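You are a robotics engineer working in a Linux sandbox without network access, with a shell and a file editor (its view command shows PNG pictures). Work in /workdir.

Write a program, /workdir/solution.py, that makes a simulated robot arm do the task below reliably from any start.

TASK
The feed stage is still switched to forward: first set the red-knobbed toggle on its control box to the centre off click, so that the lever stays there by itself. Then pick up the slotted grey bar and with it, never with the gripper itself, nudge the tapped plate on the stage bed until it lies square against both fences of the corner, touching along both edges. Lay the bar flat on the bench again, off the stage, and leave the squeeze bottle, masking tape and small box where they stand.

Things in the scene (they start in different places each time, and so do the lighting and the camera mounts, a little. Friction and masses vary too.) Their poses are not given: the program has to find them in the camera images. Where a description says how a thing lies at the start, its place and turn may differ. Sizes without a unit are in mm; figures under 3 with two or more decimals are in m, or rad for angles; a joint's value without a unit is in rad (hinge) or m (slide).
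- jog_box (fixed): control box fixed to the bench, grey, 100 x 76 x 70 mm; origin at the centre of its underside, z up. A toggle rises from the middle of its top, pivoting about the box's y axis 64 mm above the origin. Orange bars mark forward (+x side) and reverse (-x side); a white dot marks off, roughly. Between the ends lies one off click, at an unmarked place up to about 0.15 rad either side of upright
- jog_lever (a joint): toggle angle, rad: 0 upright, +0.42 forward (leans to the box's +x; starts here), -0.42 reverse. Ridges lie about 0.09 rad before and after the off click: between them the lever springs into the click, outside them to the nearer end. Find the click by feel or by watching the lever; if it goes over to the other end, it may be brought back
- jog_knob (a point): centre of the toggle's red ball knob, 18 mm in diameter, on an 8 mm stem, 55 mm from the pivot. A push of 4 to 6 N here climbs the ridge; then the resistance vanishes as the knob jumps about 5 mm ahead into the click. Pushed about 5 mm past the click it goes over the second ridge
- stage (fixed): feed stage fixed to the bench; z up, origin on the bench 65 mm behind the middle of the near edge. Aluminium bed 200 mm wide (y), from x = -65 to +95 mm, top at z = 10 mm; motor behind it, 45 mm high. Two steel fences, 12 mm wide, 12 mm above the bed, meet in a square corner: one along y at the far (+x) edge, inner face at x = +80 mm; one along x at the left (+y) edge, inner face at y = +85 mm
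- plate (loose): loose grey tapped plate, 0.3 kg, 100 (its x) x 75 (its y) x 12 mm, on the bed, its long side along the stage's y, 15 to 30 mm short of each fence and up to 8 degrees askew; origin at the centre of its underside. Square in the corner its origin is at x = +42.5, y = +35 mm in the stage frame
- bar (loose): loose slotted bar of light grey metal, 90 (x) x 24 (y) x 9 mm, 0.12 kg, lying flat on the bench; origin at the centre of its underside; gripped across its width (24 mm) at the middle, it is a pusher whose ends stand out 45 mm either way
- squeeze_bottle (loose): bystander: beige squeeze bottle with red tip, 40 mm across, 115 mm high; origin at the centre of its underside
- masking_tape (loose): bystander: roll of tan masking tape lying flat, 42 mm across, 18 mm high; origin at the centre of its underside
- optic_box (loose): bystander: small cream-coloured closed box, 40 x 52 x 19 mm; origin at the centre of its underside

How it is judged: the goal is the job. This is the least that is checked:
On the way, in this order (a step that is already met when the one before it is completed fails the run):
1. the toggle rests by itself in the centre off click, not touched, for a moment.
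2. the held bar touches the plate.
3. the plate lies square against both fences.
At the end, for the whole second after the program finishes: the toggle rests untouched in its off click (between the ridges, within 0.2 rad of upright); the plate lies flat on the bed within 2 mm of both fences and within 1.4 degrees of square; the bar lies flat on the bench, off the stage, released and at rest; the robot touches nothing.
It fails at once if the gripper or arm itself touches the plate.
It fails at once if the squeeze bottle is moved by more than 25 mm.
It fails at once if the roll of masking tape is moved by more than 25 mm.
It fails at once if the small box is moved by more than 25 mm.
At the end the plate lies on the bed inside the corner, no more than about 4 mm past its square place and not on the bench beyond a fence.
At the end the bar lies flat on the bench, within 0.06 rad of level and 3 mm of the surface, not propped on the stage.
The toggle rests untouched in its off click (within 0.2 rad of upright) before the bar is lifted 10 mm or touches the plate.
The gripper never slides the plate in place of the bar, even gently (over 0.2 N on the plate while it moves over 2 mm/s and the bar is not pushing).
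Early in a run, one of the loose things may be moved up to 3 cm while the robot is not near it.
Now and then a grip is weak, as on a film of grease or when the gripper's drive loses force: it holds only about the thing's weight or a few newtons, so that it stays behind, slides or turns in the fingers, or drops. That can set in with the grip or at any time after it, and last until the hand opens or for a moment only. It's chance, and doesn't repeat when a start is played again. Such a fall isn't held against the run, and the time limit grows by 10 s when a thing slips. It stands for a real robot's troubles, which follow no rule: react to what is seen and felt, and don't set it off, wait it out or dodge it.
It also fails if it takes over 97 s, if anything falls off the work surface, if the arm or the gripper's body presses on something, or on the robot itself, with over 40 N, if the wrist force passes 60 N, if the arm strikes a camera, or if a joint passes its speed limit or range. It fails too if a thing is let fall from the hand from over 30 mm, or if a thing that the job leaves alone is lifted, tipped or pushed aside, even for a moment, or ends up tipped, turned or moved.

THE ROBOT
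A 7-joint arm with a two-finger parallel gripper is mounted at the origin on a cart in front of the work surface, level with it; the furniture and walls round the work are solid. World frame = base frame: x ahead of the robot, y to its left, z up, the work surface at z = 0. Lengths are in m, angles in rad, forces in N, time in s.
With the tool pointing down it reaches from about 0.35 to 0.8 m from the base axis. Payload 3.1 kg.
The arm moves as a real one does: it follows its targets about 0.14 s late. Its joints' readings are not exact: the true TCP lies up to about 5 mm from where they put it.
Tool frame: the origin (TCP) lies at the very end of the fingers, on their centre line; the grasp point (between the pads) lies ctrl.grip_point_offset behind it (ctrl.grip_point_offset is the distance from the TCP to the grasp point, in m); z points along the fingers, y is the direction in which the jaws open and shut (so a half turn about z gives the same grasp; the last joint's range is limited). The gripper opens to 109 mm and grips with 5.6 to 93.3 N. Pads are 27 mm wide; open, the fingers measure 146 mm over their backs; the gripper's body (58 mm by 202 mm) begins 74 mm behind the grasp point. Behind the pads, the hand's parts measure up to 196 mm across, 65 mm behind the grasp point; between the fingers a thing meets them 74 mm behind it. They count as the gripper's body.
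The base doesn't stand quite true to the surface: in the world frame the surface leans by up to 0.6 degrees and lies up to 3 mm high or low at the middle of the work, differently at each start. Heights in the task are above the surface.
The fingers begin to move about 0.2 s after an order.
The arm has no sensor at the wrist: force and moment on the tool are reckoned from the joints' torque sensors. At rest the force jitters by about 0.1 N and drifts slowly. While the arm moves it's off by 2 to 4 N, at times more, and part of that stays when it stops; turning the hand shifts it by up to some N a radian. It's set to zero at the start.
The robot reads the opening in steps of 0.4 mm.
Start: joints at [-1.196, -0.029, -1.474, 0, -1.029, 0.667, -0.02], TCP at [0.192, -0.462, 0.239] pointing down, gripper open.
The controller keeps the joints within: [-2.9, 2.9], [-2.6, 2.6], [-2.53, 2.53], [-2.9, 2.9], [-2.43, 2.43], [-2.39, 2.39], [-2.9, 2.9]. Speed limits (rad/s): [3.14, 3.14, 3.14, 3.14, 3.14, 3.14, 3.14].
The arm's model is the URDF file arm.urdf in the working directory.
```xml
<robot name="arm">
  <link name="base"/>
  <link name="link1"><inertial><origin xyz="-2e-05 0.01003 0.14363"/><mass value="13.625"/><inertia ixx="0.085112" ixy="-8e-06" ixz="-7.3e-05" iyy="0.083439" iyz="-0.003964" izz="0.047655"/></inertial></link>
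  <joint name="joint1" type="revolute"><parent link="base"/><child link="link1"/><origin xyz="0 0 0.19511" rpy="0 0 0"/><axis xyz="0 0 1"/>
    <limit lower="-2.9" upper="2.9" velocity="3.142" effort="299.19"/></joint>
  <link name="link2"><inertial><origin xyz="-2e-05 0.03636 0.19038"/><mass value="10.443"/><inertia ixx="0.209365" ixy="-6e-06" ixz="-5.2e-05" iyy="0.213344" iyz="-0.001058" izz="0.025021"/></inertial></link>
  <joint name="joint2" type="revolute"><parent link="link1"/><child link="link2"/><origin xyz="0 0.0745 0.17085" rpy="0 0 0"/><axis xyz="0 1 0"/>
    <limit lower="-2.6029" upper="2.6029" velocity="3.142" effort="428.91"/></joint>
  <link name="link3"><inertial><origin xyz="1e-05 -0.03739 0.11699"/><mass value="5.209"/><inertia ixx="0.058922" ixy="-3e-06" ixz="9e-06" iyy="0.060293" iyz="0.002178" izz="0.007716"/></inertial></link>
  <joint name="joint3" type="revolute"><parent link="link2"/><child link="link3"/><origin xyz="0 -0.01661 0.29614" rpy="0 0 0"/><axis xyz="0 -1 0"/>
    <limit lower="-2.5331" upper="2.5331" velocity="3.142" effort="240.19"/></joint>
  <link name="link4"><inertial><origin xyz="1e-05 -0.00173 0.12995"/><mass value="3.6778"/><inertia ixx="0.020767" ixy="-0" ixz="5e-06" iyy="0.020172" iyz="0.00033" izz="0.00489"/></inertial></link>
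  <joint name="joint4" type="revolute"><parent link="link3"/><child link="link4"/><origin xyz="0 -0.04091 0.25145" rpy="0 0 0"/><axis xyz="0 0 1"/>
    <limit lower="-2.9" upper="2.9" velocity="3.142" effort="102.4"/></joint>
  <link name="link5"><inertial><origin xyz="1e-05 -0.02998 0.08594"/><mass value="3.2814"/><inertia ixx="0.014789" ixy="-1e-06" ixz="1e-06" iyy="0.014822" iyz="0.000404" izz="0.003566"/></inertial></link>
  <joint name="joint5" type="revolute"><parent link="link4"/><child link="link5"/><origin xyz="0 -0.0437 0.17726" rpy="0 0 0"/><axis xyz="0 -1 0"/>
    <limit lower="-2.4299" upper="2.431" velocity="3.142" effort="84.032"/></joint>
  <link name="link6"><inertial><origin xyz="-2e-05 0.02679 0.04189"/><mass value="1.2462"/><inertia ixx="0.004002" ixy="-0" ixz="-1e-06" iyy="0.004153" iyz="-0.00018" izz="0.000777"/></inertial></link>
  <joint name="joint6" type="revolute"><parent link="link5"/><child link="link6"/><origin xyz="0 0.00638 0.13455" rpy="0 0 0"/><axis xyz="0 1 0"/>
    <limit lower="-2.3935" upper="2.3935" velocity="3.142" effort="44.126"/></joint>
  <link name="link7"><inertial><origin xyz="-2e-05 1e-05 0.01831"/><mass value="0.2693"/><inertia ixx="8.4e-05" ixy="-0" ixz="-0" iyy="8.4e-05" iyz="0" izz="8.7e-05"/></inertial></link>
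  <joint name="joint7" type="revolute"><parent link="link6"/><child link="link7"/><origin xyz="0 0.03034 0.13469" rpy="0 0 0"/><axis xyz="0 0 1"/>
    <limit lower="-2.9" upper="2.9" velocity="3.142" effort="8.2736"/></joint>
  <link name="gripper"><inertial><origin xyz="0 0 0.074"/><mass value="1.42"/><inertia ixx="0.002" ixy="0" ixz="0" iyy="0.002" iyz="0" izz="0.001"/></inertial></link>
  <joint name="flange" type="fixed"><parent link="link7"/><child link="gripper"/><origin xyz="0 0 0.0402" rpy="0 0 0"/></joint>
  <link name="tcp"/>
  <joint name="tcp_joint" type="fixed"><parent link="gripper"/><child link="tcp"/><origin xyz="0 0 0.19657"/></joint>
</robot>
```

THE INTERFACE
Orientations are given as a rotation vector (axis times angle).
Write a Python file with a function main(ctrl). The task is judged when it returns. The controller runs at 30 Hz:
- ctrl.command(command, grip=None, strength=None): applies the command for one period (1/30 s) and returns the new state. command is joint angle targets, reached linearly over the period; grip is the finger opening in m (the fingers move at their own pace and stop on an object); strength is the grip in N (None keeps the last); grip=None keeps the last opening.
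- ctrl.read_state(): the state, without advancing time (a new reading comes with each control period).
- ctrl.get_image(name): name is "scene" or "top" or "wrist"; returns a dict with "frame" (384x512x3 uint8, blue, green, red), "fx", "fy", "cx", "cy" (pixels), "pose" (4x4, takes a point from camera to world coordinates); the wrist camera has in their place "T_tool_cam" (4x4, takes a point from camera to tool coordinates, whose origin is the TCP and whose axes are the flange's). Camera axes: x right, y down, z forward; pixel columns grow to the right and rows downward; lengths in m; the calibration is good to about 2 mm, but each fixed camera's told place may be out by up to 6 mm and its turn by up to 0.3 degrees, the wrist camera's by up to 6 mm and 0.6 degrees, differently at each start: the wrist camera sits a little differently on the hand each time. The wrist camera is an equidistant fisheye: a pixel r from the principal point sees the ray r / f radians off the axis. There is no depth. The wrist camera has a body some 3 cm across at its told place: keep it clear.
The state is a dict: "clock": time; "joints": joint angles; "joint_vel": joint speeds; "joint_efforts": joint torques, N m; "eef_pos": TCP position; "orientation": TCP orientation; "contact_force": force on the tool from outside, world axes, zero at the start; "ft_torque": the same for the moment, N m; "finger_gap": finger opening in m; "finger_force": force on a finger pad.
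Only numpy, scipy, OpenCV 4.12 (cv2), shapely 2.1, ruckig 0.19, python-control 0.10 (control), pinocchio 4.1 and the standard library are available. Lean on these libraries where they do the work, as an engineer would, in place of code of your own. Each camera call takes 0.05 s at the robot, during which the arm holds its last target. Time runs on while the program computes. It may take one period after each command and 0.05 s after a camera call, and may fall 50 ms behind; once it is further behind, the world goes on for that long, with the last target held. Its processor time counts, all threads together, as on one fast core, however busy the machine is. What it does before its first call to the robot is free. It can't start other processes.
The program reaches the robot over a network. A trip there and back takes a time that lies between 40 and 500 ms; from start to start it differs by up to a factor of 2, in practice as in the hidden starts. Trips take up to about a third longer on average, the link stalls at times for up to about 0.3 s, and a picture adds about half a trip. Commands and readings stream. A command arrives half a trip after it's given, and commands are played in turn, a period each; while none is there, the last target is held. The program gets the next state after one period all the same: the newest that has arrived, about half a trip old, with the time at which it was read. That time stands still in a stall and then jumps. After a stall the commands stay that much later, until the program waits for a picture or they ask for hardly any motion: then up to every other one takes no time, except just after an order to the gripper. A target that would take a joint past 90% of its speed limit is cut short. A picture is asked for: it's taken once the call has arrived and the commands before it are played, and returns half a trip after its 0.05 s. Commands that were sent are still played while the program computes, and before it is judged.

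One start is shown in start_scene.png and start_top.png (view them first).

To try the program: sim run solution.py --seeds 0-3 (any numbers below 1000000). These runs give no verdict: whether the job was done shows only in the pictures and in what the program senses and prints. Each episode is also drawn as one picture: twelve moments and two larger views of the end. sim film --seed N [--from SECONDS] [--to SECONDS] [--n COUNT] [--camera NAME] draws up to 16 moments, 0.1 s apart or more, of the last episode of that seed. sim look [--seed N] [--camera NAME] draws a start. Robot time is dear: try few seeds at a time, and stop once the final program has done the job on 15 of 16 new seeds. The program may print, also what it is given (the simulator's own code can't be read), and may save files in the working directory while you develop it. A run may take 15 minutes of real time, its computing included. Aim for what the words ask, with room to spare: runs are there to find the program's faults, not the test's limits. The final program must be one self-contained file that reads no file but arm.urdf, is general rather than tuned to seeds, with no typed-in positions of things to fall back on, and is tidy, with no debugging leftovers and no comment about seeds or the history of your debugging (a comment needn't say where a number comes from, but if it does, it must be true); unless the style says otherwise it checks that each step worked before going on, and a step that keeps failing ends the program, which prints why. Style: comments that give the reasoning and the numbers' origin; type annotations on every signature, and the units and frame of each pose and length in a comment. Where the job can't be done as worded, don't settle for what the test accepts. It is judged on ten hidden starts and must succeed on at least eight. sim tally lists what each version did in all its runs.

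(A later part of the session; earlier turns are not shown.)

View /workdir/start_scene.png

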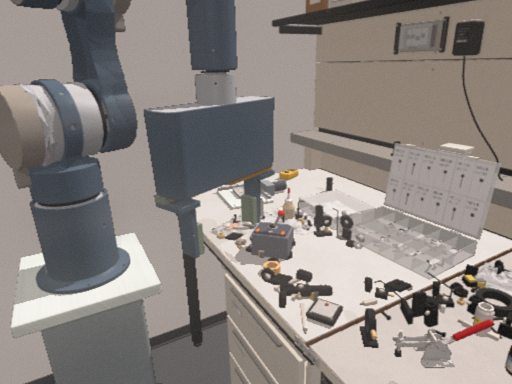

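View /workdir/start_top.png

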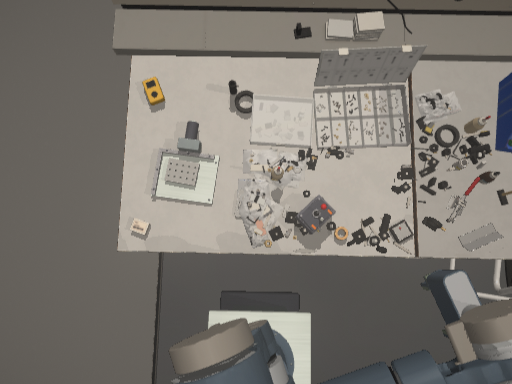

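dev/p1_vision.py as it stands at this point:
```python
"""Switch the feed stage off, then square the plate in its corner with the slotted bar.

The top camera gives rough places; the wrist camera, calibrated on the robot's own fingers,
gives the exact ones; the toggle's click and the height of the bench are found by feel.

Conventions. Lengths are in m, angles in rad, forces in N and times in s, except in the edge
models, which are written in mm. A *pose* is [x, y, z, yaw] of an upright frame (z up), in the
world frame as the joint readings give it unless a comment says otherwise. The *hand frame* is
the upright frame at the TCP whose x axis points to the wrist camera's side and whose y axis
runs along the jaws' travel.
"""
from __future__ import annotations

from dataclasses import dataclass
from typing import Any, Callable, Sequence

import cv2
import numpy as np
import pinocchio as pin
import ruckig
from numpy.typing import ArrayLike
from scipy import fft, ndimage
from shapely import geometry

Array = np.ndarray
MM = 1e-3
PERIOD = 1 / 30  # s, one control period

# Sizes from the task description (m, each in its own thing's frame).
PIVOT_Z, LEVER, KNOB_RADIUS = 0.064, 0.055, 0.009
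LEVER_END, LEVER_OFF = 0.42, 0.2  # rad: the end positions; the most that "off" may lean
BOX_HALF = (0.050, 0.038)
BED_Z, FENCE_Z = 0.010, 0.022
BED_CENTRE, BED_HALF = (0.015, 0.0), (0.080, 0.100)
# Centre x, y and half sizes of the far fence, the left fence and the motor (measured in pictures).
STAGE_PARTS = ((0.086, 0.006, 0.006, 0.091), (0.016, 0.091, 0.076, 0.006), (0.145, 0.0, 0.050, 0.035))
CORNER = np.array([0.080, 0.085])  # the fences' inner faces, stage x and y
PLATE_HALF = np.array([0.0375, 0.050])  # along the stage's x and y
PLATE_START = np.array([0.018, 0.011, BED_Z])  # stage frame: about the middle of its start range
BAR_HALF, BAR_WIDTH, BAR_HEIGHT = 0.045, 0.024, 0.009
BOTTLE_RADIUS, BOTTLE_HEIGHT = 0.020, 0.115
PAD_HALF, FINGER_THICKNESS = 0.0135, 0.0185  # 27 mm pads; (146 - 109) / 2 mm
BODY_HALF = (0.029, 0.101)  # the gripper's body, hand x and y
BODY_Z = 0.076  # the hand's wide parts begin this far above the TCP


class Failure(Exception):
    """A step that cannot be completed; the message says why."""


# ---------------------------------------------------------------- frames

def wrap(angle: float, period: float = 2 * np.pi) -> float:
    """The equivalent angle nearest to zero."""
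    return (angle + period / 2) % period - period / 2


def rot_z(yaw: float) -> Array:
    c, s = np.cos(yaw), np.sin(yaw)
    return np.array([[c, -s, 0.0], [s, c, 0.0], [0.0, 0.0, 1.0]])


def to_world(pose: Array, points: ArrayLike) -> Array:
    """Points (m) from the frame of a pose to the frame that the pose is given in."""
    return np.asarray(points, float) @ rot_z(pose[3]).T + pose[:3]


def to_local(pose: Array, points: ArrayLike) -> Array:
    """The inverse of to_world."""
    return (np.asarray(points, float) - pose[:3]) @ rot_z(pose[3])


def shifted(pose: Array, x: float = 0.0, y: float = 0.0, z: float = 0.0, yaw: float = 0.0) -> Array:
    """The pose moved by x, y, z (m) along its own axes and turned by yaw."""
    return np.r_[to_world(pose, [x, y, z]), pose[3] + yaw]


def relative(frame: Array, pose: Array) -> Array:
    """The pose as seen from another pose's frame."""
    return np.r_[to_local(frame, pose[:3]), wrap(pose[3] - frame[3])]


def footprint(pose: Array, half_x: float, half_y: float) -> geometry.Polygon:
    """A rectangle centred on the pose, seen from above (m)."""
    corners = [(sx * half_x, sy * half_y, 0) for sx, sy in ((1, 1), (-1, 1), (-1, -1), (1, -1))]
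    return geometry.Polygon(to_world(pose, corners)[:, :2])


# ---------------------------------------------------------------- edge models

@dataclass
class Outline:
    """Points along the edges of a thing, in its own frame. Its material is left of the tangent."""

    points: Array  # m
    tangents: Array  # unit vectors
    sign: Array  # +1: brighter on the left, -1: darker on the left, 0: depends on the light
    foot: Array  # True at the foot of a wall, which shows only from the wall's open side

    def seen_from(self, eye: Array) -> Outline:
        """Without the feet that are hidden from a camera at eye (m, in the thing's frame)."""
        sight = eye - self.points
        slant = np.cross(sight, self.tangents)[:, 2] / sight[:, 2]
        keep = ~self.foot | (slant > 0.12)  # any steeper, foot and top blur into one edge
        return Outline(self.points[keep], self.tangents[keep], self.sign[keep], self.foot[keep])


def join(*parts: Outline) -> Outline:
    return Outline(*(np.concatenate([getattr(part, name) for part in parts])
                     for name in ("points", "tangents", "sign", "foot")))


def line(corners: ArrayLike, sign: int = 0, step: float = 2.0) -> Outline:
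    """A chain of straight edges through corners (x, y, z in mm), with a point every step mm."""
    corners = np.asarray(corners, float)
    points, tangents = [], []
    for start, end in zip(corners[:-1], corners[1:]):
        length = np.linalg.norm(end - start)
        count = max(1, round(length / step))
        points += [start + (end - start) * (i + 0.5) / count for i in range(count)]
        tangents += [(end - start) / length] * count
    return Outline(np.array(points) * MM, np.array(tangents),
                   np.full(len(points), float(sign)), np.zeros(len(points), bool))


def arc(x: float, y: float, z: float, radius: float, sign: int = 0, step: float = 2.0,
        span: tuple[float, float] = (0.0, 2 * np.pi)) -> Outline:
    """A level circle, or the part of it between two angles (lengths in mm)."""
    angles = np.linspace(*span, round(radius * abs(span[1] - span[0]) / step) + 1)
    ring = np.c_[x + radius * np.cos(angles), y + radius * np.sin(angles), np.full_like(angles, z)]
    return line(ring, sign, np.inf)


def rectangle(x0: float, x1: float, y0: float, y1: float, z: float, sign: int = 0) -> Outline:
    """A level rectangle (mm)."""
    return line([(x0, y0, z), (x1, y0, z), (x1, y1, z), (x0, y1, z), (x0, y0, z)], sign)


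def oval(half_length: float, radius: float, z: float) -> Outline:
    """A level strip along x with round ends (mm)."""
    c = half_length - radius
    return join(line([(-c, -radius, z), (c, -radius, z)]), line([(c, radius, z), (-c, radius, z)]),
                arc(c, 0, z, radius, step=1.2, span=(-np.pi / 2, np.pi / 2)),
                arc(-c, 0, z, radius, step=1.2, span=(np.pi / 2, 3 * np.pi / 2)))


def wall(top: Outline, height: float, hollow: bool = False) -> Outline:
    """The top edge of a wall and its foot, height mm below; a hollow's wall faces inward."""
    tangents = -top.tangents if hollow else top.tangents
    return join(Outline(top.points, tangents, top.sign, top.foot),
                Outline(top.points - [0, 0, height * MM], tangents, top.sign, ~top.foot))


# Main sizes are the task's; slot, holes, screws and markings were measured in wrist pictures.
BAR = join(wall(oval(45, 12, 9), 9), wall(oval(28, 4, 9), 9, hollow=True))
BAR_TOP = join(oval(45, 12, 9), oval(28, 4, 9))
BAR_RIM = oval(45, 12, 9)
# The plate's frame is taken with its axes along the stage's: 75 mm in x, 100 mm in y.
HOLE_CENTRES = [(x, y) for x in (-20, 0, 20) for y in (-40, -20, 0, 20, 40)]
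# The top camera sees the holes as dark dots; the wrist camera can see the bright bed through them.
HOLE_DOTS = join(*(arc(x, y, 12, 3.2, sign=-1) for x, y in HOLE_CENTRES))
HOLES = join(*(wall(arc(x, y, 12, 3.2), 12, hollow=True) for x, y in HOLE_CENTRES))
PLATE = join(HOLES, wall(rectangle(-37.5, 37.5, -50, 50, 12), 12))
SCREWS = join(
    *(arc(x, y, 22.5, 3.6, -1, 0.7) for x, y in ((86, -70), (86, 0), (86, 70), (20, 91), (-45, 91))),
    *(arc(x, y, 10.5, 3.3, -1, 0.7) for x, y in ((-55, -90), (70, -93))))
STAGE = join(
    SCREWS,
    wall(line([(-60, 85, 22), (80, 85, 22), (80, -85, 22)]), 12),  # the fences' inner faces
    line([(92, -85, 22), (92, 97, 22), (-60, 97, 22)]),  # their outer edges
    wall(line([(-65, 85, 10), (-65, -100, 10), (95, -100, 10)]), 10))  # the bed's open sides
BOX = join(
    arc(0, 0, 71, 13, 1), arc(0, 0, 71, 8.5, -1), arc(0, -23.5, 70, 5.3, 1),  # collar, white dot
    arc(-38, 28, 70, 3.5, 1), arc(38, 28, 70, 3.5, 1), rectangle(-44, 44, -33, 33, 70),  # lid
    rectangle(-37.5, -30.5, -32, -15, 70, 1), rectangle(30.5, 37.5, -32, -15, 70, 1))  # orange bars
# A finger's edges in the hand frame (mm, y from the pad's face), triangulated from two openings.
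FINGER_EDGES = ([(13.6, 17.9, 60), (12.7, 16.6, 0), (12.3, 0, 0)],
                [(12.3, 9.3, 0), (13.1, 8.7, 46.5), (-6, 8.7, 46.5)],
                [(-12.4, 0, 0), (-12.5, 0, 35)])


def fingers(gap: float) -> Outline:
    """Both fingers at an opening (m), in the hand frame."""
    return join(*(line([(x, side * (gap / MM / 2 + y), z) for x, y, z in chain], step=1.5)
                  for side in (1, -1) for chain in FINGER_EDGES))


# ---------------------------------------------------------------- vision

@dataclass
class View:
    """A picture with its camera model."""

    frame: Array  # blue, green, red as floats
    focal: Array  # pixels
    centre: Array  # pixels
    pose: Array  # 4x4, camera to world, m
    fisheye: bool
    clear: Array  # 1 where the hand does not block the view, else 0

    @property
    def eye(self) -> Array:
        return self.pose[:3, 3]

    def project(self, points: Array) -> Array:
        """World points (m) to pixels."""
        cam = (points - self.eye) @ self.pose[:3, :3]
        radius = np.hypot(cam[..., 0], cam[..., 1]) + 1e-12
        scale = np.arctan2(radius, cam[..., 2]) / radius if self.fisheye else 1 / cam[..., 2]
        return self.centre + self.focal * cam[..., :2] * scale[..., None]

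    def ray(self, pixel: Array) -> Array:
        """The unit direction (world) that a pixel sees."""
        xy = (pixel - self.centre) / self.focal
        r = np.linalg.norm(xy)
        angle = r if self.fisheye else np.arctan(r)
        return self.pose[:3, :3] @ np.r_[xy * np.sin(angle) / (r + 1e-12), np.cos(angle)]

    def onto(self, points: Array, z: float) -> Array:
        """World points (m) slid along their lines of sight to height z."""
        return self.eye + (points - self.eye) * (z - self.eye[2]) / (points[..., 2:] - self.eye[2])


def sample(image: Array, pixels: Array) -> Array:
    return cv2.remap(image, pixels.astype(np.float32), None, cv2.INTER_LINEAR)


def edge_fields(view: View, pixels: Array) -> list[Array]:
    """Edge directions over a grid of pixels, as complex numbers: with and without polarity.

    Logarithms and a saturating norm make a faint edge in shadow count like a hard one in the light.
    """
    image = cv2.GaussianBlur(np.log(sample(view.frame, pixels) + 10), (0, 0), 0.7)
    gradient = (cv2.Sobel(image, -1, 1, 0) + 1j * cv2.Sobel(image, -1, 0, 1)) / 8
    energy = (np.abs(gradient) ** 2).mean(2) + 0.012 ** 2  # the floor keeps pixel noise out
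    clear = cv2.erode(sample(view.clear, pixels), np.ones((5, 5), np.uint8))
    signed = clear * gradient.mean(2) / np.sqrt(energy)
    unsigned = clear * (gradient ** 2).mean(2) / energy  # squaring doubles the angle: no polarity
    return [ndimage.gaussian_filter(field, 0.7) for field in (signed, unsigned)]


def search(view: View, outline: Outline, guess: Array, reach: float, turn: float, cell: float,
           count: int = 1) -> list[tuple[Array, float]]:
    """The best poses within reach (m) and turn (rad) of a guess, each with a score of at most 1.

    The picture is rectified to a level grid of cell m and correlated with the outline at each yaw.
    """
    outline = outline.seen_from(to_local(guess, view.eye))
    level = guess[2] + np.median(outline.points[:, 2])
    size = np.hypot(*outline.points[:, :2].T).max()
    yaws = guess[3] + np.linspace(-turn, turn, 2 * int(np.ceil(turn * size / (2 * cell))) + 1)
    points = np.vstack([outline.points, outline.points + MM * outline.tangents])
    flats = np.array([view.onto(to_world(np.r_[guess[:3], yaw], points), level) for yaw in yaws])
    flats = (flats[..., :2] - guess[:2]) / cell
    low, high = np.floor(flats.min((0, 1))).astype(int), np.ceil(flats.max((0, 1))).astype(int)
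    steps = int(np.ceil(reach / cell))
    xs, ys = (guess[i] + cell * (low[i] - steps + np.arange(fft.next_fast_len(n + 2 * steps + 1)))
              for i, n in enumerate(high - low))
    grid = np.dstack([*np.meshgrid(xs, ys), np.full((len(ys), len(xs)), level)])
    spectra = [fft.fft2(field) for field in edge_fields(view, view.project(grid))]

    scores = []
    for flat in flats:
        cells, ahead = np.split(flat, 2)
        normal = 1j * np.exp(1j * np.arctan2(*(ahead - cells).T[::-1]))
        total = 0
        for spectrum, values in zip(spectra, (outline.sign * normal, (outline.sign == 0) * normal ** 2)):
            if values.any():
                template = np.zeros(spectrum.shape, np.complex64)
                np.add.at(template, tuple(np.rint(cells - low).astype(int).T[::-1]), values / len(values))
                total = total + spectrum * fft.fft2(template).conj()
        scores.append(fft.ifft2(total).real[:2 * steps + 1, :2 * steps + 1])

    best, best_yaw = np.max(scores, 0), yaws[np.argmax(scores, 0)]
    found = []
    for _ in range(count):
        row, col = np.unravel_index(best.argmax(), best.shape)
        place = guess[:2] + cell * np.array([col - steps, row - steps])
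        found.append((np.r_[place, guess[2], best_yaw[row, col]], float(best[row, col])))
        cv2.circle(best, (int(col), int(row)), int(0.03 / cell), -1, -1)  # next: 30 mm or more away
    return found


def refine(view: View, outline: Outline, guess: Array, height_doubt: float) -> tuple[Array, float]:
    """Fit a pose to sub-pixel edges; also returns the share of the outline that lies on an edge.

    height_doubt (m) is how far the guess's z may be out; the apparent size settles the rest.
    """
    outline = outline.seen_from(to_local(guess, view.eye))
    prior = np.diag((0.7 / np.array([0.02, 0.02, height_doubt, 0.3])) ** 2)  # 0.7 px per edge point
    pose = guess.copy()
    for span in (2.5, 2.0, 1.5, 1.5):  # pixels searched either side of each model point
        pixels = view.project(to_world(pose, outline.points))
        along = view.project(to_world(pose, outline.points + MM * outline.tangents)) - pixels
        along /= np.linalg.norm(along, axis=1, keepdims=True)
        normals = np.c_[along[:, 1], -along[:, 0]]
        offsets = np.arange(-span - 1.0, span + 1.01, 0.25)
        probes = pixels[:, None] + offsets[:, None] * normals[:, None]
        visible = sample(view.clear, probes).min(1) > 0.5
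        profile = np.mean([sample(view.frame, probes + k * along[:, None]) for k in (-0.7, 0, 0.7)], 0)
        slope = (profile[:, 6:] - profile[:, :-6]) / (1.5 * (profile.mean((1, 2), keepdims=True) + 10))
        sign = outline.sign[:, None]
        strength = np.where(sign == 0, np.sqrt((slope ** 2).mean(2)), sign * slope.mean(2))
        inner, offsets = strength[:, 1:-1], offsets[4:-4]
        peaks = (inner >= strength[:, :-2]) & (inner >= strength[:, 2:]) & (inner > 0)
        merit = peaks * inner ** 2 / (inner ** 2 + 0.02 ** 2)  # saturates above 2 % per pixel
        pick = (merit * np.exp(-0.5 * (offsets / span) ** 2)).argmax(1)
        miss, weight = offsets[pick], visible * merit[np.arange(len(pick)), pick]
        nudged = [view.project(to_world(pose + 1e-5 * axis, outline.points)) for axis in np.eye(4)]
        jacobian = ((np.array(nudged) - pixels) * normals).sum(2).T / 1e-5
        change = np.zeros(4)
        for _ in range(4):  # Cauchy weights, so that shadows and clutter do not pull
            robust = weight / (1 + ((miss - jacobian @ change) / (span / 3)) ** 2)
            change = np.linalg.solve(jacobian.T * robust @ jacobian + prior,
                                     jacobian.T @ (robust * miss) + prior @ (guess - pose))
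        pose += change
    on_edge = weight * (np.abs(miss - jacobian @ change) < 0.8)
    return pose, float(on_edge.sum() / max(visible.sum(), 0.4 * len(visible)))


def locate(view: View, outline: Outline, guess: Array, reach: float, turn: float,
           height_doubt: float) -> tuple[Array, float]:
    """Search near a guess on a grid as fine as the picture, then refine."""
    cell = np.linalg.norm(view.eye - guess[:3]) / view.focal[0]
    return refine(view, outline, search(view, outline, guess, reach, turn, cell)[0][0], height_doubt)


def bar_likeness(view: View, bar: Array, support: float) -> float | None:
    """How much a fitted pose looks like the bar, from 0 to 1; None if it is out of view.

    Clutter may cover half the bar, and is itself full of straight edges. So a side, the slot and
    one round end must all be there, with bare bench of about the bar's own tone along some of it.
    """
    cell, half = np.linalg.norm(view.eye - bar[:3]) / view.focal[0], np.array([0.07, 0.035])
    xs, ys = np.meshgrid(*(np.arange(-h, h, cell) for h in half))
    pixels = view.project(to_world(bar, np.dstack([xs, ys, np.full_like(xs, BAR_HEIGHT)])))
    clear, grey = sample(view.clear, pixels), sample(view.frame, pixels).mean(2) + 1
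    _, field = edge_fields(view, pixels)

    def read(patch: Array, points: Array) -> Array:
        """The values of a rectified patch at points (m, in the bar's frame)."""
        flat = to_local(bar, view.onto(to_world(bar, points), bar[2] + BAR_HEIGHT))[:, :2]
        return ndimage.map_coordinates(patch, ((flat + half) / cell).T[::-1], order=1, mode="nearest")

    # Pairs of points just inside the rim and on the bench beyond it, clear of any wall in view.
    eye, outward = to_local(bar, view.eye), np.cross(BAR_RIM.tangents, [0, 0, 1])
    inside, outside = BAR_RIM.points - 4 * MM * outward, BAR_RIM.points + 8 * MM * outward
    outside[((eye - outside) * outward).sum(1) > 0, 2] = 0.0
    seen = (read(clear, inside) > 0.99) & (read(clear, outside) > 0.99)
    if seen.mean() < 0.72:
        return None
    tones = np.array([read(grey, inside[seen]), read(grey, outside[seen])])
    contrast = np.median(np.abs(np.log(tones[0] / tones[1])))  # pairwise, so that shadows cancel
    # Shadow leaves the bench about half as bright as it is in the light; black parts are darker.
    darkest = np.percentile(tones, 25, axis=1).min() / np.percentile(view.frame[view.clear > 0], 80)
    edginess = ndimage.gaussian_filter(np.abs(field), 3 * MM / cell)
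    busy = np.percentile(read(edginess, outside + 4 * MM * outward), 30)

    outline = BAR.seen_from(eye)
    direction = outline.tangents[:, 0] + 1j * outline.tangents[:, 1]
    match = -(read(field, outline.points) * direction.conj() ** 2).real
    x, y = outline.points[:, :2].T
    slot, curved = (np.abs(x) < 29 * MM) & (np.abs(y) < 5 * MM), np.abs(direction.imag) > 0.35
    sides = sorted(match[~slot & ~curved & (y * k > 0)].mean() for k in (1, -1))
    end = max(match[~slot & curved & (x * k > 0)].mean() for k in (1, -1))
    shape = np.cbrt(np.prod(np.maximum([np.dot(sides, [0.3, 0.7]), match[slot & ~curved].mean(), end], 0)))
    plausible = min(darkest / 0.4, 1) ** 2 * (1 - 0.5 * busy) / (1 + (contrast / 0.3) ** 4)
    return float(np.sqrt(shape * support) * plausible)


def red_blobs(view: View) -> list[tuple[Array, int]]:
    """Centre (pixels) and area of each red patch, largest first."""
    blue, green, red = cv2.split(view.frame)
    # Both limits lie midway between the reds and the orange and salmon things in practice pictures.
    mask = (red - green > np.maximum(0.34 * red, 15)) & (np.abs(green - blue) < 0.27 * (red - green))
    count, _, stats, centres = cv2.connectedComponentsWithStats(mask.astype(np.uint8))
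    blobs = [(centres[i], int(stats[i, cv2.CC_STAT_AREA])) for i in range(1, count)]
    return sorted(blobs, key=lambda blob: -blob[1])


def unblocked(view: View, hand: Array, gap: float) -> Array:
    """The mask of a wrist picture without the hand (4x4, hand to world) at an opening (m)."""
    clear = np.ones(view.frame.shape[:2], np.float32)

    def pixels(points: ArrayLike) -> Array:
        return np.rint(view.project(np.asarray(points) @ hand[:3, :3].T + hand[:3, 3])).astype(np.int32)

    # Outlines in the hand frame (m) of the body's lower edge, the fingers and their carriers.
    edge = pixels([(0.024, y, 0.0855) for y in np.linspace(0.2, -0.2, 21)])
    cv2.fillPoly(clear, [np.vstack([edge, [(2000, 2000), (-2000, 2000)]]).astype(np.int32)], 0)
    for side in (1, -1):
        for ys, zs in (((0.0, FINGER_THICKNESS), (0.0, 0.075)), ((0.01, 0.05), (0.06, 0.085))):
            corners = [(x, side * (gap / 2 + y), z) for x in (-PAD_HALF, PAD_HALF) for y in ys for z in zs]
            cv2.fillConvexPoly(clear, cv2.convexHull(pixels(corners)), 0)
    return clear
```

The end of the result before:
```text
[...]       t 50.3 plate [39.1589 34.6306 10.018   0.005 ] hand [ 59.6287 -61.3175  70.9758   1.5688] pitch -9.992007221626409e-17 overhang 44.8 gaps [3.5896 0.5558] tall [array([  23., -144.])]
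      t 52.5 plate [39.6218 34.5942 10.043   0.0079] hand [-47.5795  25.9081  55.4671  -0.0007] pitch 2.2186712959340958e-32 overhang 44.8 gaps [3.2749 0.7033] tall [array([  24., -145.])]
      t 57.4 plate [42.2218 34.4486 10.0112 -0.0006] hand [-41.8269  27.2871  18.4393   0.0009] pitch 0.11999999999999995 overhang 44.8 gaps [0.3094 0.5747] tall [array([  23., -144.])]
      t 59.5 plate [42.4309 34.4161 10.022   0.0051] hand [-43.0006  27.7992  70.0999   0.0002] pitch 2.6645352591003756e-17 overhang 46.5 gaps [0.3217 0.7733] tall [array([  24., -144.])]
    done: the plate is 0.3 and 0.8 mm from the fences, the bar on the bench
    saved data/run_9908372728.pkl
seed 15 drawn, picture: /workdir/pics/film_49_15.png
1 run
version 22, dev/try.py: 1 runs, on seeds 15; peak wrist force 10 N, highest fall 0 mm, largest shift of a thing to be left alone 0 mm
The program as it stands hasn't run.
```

```bash
cd /workdir && sed -n 1,50p solution.py; sed -n '/^# -* the job/,/^class Slip/p' solution.py; sed -n '/# -* pushing/,$p' solution.py
```

View /workdir/pics/film_49_15.png

```text
"""Switch the feed stage off, then square the plate in its corner with the slotted bar.

The top camera gives rough places; the wrist camera, calibrated on the robot's own fingers,
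gives the exact ones; the toggle's click and the height of the bench are found by feel.

Conventions. Lengths are in m, angles in rad, forces in N and times in s, except in the edge
models, which are written in mm. A *pose* is [x, y, z, yaw] of an upright frame (z up), in the
world frame as the joint readings give it unless a comment says otherwise. The *hand frame* is
the upright frame at the TCP whose x axis points to the wrist camera's side and whose y axis
runs along the jaws' travel. Only for a push is the hand pitched about that y axis, nose down.
"""
from __future__ import annotations

from dataclasses import dataclass
from typing import Any, Callable, Sequence

import cv2
import numpy as np
import pinocchio as pin
import ruckig
from numpy.typing import ArrayLike
from scipy import fft, ndimage
from shapely import geometry

Array = np.ndarray
MM = 1e-3
PERIOD = 1 / 30  # s, one control period

# Sizes from the task description (m, each in its own thing's frame).
PIVOT_Z, LEVER, KNOB_RADIUS = 0.064, 0.055, 0.009
LEVER_END, LEVER_OFF = 0.42, 0.2  # rad: the end positions; the most that "off" may lean
BOX_HALF = (0.050, 0.038)
BED_Z, FENCE_Z = 0.010, 0.022
BED_CENTRE, BED_HALF = (0.015, 0.0), (0.080, 0.100)
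CORNER = np.array([0.080, 0.085])  # the fences' inner faces, stage x and y
PLATE_HALF = np.array([0.0375, 0.050])  # along the stage's x and y
BAR_HALF, BAR_WIDTH, BAR_HEIGHT = 0.045, 0.024, 0.009
BOTTLE_RADIUS, BOTTLE_HEIGHT = 0.020, 0.115
PAD_HALF, FINGER_THICKNESS = 0.0135, 0.0185  # 27 mm pads; (146 - 109) / 2 mm
BODY_HALF, BODY_Z = (0.029, 0.101), 0.076  # the gripper's body: hand x and y; where it begins in z

# Stage frame (m). Centre x, y and half sizes of the far fence, the left fence and the motor,
# as they appear in pictures; and the plate's origin, near the middle of the range it starts in.
STAGE_PARTS = ((0.086, 0.006, 0.006, 0.091), (0.016, 0.091, 0.076, 0.006), (0.145, 0.0, 0.050, 0.035))
PLATE_START = np.array([0.018, 0.011, BED_Z])


class Failure(Exception):
    """A step that cannot be completed; the message says why."""

# ---------------------------------------------------------------- the job

WORK_CENTRE, WORK_REACH = np.array([0.575, 0.0, 0.0, 0.0]), 0.45  # covers the arm's 0.35 to 0.8 m
TRAVEL_Z = 0.17  # m, TCP above the bench: clears the knob (0.128), the tallest thing on it
CARRY_Z = 0.055  # m, TCP above the bench: a short fall, yet the hand's body clears the bottle
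GRIP_Z = 0.001  # m from the TCP up to the held bar's underside
TIP_Z = BED_Z + 0.0055  # m above the bench: the bar's tip clears the bed and meets 6.5 mm of the plate
# In a push the bar's rear 25 to 45 mm overhang the bench. Pitched by the first angle (rad) they pass
# over the small box and the tape; by the second, over the 45 mm rim of a tray beside the stage.
SHALLOW, STEEP = 0.12, 0.45
START_GAP = 0.005  # m between the bar's tip and the plate as the hand comes down
SLANT = 0.3  # sideways slope of a push; in a trial the tip's friction carried the plate along at 0.25
KNOB_OPENING = 0.045  # m: room for the knob to jump ahead between the pads
BAR_OPENING = 0.042  # m: 9 mm to spare on each side of the bar
PLATE_MARGIN = 0.007  # m that the fingers always keep from the plate as it was last seen
SEATED_GAP = 0.001  # m: half of what the job allows; readings of one gap scatter by about 0.3 mm
# The arm gives 1 mm per 9 N and takes 0.3 s to stop, so touching at this speed presses under 20 N.
TOUCH_SPEED = 0.006  # m/s
LOWER_SPEED = 0.035  # m/s, with the bar, where no contact is expected
LAST_SEARCH = 88.0  # s: a search begun later would end after the 97 s allowed
# Rough likeness in practice pictures: 0.45 to 0.8 for a bar in plain sight, 0.3 to 0.65 for one half
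# under clutter; for other things up to 0.5 in a single picture and about 0.3 in the mean of several.
BAR_PLAIN, BAR_LIKELY, BAR_FAINT = 0.45, 0.33, 0.22
MIN_OVERHANG = 0.034  # m from the TCP to the bar's front end, below which it is gripped afresh


class Slip(Exception):
    # ------------------------------------------------------------ pushing

    def plate_face(self, axis: int, across: float, width: float) -> float:
        """How far along a push (m) the plate begins, in a lane of half width (m) round a line."""
        plate = footprint(relative(self.push_frame(axis), self.plate), *PLATE_HALF)
        return plate.intersection(geometry.box(-1, across - width, 1, across + width)).bounds[0]

    def push_frame(self, axis: int) -> Array:
        """The stage's frame turned so that x points at a fence (0: far, 1: left)."""
        return shifted(self.stage, yaw=axis * np.pi / 2)

    def aim(self, axis: int) -> tuple[float, float]:
        """How far (m) left of the plate's centre a push should start, and its path's leftward slope."""
        # Pushing the lagging side turns the plate square on the way, so it cannot wedge on a corner.
        offset = np.clip(0.09 * relative(self.stage, self.plate)[3], -0.015, 0.015)
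        side = 1 - 2 * axis  # +1 if the other fence is on the left of the push
        if self.gaps()[1 - axis] < 4 * MM:
            # Off centre the push turns the plate's front into the fence that it already touches,
            # while a slanting path drags its back there too.
            return offset - side * 8 * MM, side * 0.04
        # Slanting through the plate's centre, the push carries it toward the other fence as well,
        # which leaves more room behind the bar for the next push.
        return offset - side * SLANT * (PLATE_HALF[axis] + START_GAP), side * SLANT

    def plan_push(self, axis: int) -> tuple[Array, float, float]:
        """The hand pose and pitch from which a push starts, and its path's leftward slope.

        The steep pitch lifts the bar's rear over what blocked it before, leans the hand's body away
        from the bottle, and keeps the fingers above the fences when the bar has to step aside.
        Neither pitch moves the point that meets the plate by more than about 1 mm along the push.
        """
        frame, (offset, slope) = self.push_frame(axis), self.aim(axis)
        most = 0.55 * PLATE_HALF[1 - axis]  # further off centre the plate would spin more than slide
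        options = [(STEEP, aside * MM) for aside in (0, 8, -8, 16, -16, 24, -24)]
        for pitch, aside in options if self.blocked[axis] else [(SHALLOW, 0.0)] + options:
            across = to_local(frame, self.plate[:3])[1] + np.clip(offset + aside, -most, most)
            ahead = self.plate_face(axis, across, BAR_WIDTH / 2) - max(self.overhang, BAR_HALF) - START_GAP
            hand = shifted(frame, ahead, across, TIP_Z + self.overhang * np.sin(pitch) - GRIP_Z)
            rear = shifted(hand, x=self.overhang - 2 * BAR_HALF + BAR_WIDTH / 2)
            bar = geometry.LineString([hand[:2], rear[:2]]).buffer(BAR_WIDTH / 2)
            body = footprint(shifted(hand, x=BODY_Z * np.sin(pitch)), *BODY_HALF)
            if not self.near_tall(bar.union(body), 5 * MM):  # the bottle's place is known to about that
                return hand, pitch, slope
        raise Failure("there is no room for the hand to push from")

    def stroke(self, axis: int, slope: float) -> bool:
        """Push toward a fence; returns whether the stroke was long enough to press the plate home.

        It ends where the fingers would still be clear of the plate had the bar slid right back.
        """
        robot, frame = self.robot, self.push_frame(axis)
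        start = relative(frame, robot.target)
        seat = CORNER[axis] - 2 * PLATE_HALF[axis] - self.overhang
        lane = BAR_WIDTH / 2 + FINGER_THICKNESS + 5 * MM  # half the width that the fingers sweep
        limit = self.plate_face(axis, start[1], lane) - PAD_HALF - PLATE_MARGIN
        forward = rot_z(frame[3])[:, 0]

        def resisted() -> bool:
            return (force - robot.force) @ forward > most or not robot.holds_bar

        # Briskly to just short of the seat, then slowly into it; moving shifts the force by up to 4 N.
        for end, speed, most in ((seat - 3 * MM, 20 * MM, 10.0), (seat + 2 * MM, 5 * MM, 6.0)):
            end, force = min(end, limit), robot.force
            if end > relative(frame, robot.target)[0] + 0.1 * MM:
                goal = shifted(frame, end, start[1] + slope * (end - start[0]), start[2])
                if robot.creep(goal, speed, resisted):
                    return True
        return limit > seat + 1 * MM

    def drive(self, axis: int, slope: float) -> None:
        """Stroke by stroke, with a look after each, bring the plate up to a fence."""
        for _ in range(4):
            home = self.stroke(axis, slope)
            frame = self.push_frame(axis)
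            ahead, across = relative(frame, self.robot.target)[:2]
            pushed = max(ahead + self.overhang - self.plate_face(axis, across, MM), 0.0)
            self.watch_plate(self.plate + np.r_[rot_z(frame[3]) @ [pushed, 0, 0], 0])
            ahead, across = relative(self.push_frame(axis), self.robot.pose)[:2]
            # The plate lies at the bar's tip now, which tells whether the bar has slid back.
            self.overhang = min(self.plate_face(axis, across, MM) - ahead, self.overhang + 4 * MM)
            if home and self.gaps()[axis] < SEATED_GAP:
                return
            self.check_grip()
            if self.overhang < MIN_OVERHANG:
                raise Slip("the bar has slid back in the fingers")

    def push(self, axis: int) -> None:
        """Push the plate against one fence (0: far, 1: left), then draw back and inspect it."""
        robot = self.robot
        self.carry(self.plan_push(axis)[0])
        self.check_grip(self.watch_plate(self.plate))
        hand, pitch, slope = self.plan_push(axis)
        robot.move(np.r_[hand[:2], robot.target[2], hand[3]], speed=0.2, pitch=pitch)
        blocked = False
        try:
            blocked = self.lower(hand[2], LOWER_SPEED)
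            if not blocked:
                self.drive(axis, slope)
        finally:
            if robot.holds_bar and not blocked:  # leave the plate; empty fingers could drag a fallen bar
                robot.move(shifted(robot.target, x=-START_GAP), speed=0.1, pitch=pitch)
            robot.move_to_height(self.stage[2] + CARRY_Z + 0.015, speed=0.15)
        if blocked:
            self.blocked[axis] += 1
            if self.blocked[axis] == 3:
                raise Failure("something keeps the bar from coming down beside the plate")
            raise Slip("the bar met something on its way down and may have turned in the fingers")
        self.watch_plate(self.plate)  # from up here both fences are in view

    def square_plate(self) -> None:
        """Push toward the fences in turn, the far one first, until the plate touches both."""
        pushes = 0
        while (gaps := self.gaps()).max() >= SEATED_GAP:
            if pushes == 4:
                raise Failure(f"the plate stays {gaps.max() / MM:.1f} mm from a fence")
            self.push(0 if gaps[0] > min(gaps[1], 4 * MM) else 1)
            pushes += 1

    # ------------------------------------------------------------ the whole

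    def put_away(self) -> bool:
        """Lay the bar down if it is still held; returns False if it was lost before or on the way."""
        if not self.robot.holds_bar:
            return False
        try:
            self.lay_down()
        except Slip as slip:
            print(f"{slip}: it fell on its way back")
            return False
        return True

    def run(self) -> None:
        """The whole job; a bar that slips is laid down or found again, and gripped afresh."""
        self.switch_off()
        self.survey()
        bar = self.find_bar()
        for _ in range(5):
            try:
                self.pick_up(bar)
                self.square_plate()
            except Slip as slip:
                print(f"{slip}: it will be gripped afresh")
            finally:  # even a failure does not leave the bar in the hand
                laid = self.put_away()
            bar = self.refind_bar(laid)
            if self.gaps().max() < SEATED_GAP and self.bar_height(bar) == 0:
                far, left = self.gaps() / MM
                print(f"done: the plate is {far:.1f} and {left:.1f} mm from the fences, the bar on the bench")
                return
        raise Failure("the bar keeps slipping")


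def main(ctrl: Any) -> None:
    """Do the job, or stop and say why it cannot be done."""
    cv2.setNumThreads(1)  # processor time counts over all threads
    try:
        Job(ctrl).run()
    except Failure as failure:
        print(f"stopped: {failure}")
```

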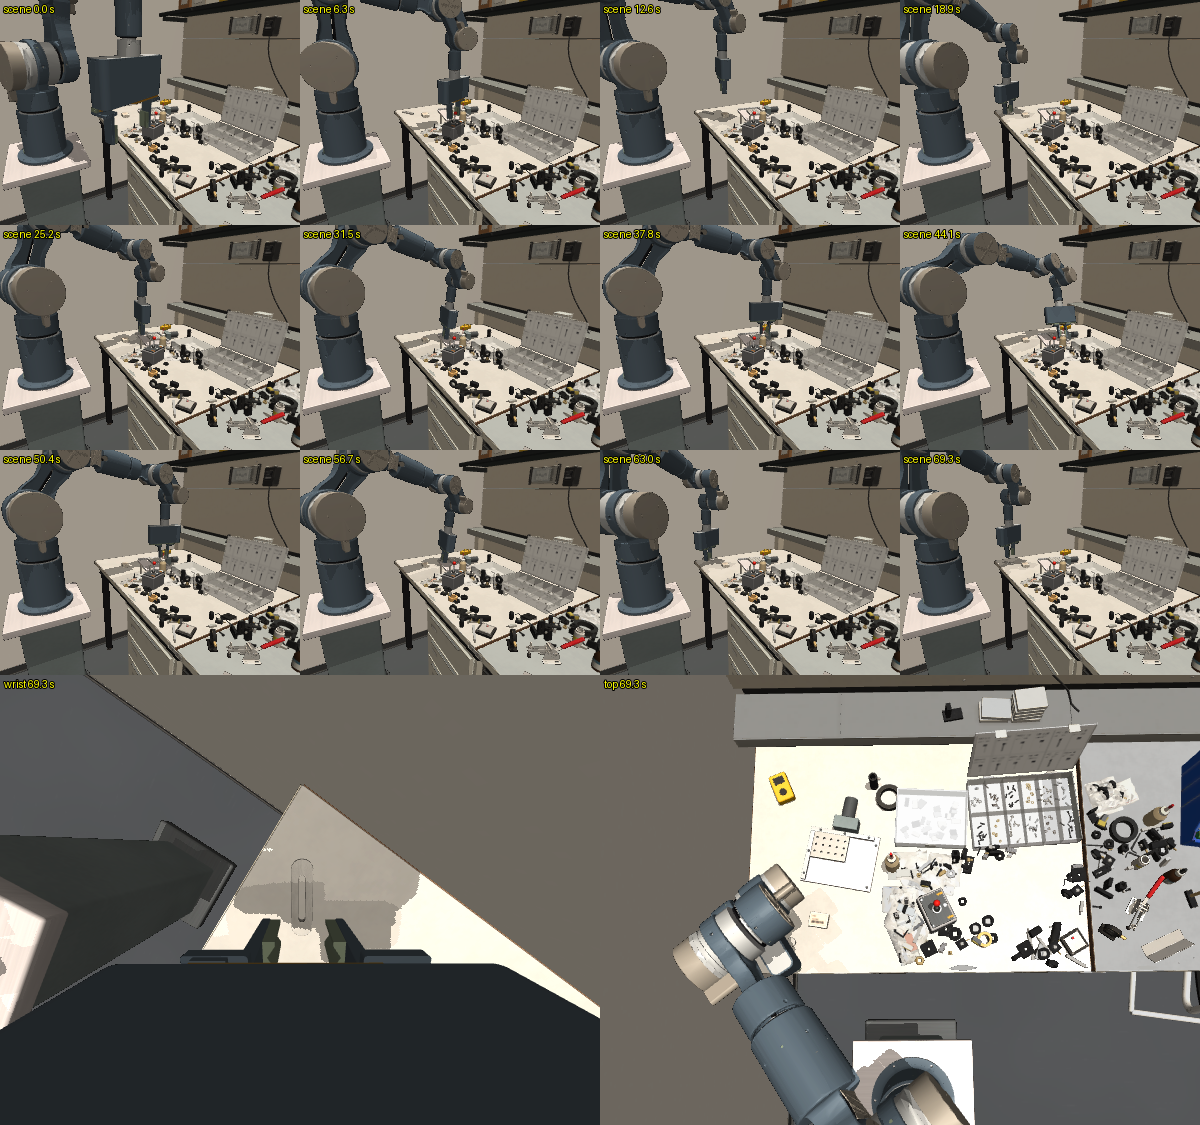

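```bash
cd /workdir && python - <<'EOF'
s=open('solution.py').read()
def rep(a,b):
    global s
    assert s.count(a)==1,(s.count(a),a)
    s=s.replace(a,b)
rep('''        Neither pitch moves the point that meets the plate by more than about 1 mm along the push.
''','''        With a grip at the bar's middle, a pitch changes the tip's reach by only 1 mm, which is ignored.
''')
rep('''BODY_HALF, BODY_Z = (0.029, 0.101), 0.076  # the gripper's body: hand x and y; where it begins in z
''','''BODY_HALF = (0.029, 0.101)  # the gripper's body, hand x and y
BODY_DEPTH = 0.065  # from the grasp point up to the hand's wide parts
''')
rep("body = footprint(shifted(hand, x=BODY_Z * np.sin(pitch)), *BODY_HALF)",
    "body = footprint(shifted(hand, x=(self.grip_depth + BODY_DEPTH) * np.sin(pitch)), *BODY_HALF)")
rep('''# In a push the bar's rear 25 to 45 mm overhang the bench. Pitched by the first angle (rad) they pass
# over the small box and the tape; by the second, over the 45 mm rim of a tray beside the stage.
''','''# In a push the bar's rear end stands out beyond the bed. Pitched by the first angle (rad) it passes
# over the small box and the tape; by the second, over the parts tray, whose rim was felt at 45 mm.
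''')
rep("SLANT = 0.3  # sideways slope of a push; in a trial the tip's friction carried the plate along at 0.25",
    "SLANT = 0.3  # sideways slope of a push; friction at the tip was seen to carry the plate at about 0.2")
open('solution.py','w').write(s)
EOF
awk 'length>110{print FILENAME": "FNR": "length}' solution.py; sim run solution.py --seeds 108-111 2>&1 | tee dev/final3.txt
```

```text
seed 108: ran (52.23 s, 2.67 s of it while the program computed)
  peaks (forces smoothed over 0.04 s; joint_speed as a share of its limit): {'wrist_N': 11.96, 'joint_speed': 0.56}
  printed:
    toggle off at -0.10 rad
    done: the plate is 0.2 and -0.2 mm from the fences, the bar on the bench
seed 109: ran (52.86 s, 2.08 s of it while the program computed)
  peaks (forces smoothed over 0.04 s; joint_speed as a share of its limit): {'wrist_N': 9.81, 'joint_speed': 0.56}
  printed:
    toggle off at -0.06 rad
    done: the plate is 0.1 and 0.4 mm from the fences, the bar on the bench
seed 110: ran (50.15 s, 2.17 s of it while the program computed)
  peaks (forces smoothed over 0.04 s; joint_speed as a share of its limit): {'wrist_N': 14.4, 'joint_speed': 0.56}
  printed:
    toggle off at +0.05 rad
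    done: the plate is 0.2 and -0.1 mm from the fences, the bar on the bench
seed 111: ran (50.56 s, 2.09 s of it while the program computed)
  peaks (forces smoothed over 0.04 s; joint_speed as a share of its limit): {'wrist_N': 10.02, 'joint_speed': 0.57}
  printed:
    toggle off at +0.02 rad
    done: the plate is 0.2 and 0.0 mm from the fences, the bar on the bench
seed 108 drawn, picture: /workdir/pics/film_53_108.png
seed 109 drawn, picture: /workdir/pics/film_53_109.png
seed 110 drawn, picture: /workdir/pics/film_53_110.png
seed 111 drawn, picture: /workdir/pics/film_53_111.png
4 run
```

```bash
cd /workdir && sim run solution.py --seeds 112-115 2>&1 | tee dev/final4.txt; sim tally | tail -1
```

```text
seed 112: ran (15.78 s, 1.12 s of it while the program computed)
  peaks (forces smoothed over 0.04 s; joint_speed as a share of its limit): {'wrist_N': 6.11, 'joint_speed': 0.48}
  printed:
    toggle off at +0.10 rad
    stopped: there is no room for the hand at the bar
seed 113: ran (49.08 s, 1.96 s of it while the program computed)
  peaks (forces smoothed over 0.04 s; joint_speed as a share of its limit): {'wrist_N': 9.15, 'joint_speed': 0.56}
  printed:
    toggle off at -0.06 rad
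    done: the plate is 0.1 and 0.0 mm from the fences, the bar on the bench
seed 114: ran (48.2 s, 1.81 s of it while the program computed)
  peaks (forces smoothed over 0.04 s; joint_speed as a share of its limit): {'wrist_N': 10.54, 'joint_speed': 0.56}
  printed:
    toggle off at -0.08 rad
    done: the plate is 0.1 and -0.2 mm from the fences, the bar on the bench
seed 115: ran (60.47 s, 3.45 s of it while the program computed)
  peaks (forces smoothed over 0.04 s; joint_speed as a share of its limit): {'wrist_N': 8.6, 'joint_speed': 0.6}
  printed:
    toggle off at -0.09 rad
    done: the plate is -0.1 and 0.1 mm from the fences, the bar on the bench
seed 112 drawn, picture: /workdir/pics/film_57_112.png
seed 113 drawn, picture: /workdir/pics/film_57_113.png
seed 114 drawn, picture: /workdir/pics/film_57_114.png
seed 115 drawn, picture: /workdir/pics/film_57_115.png
4 run
version 23, solution.py as it stands: 8 runs, on seeds 108-115; peak wrist force 14 N, highest fall 0 mm, largest shift of a thing to be left alone 0 mm
```

View /workdir/pics/film_57_112.png

View /workdir/pics/film_57_115.png

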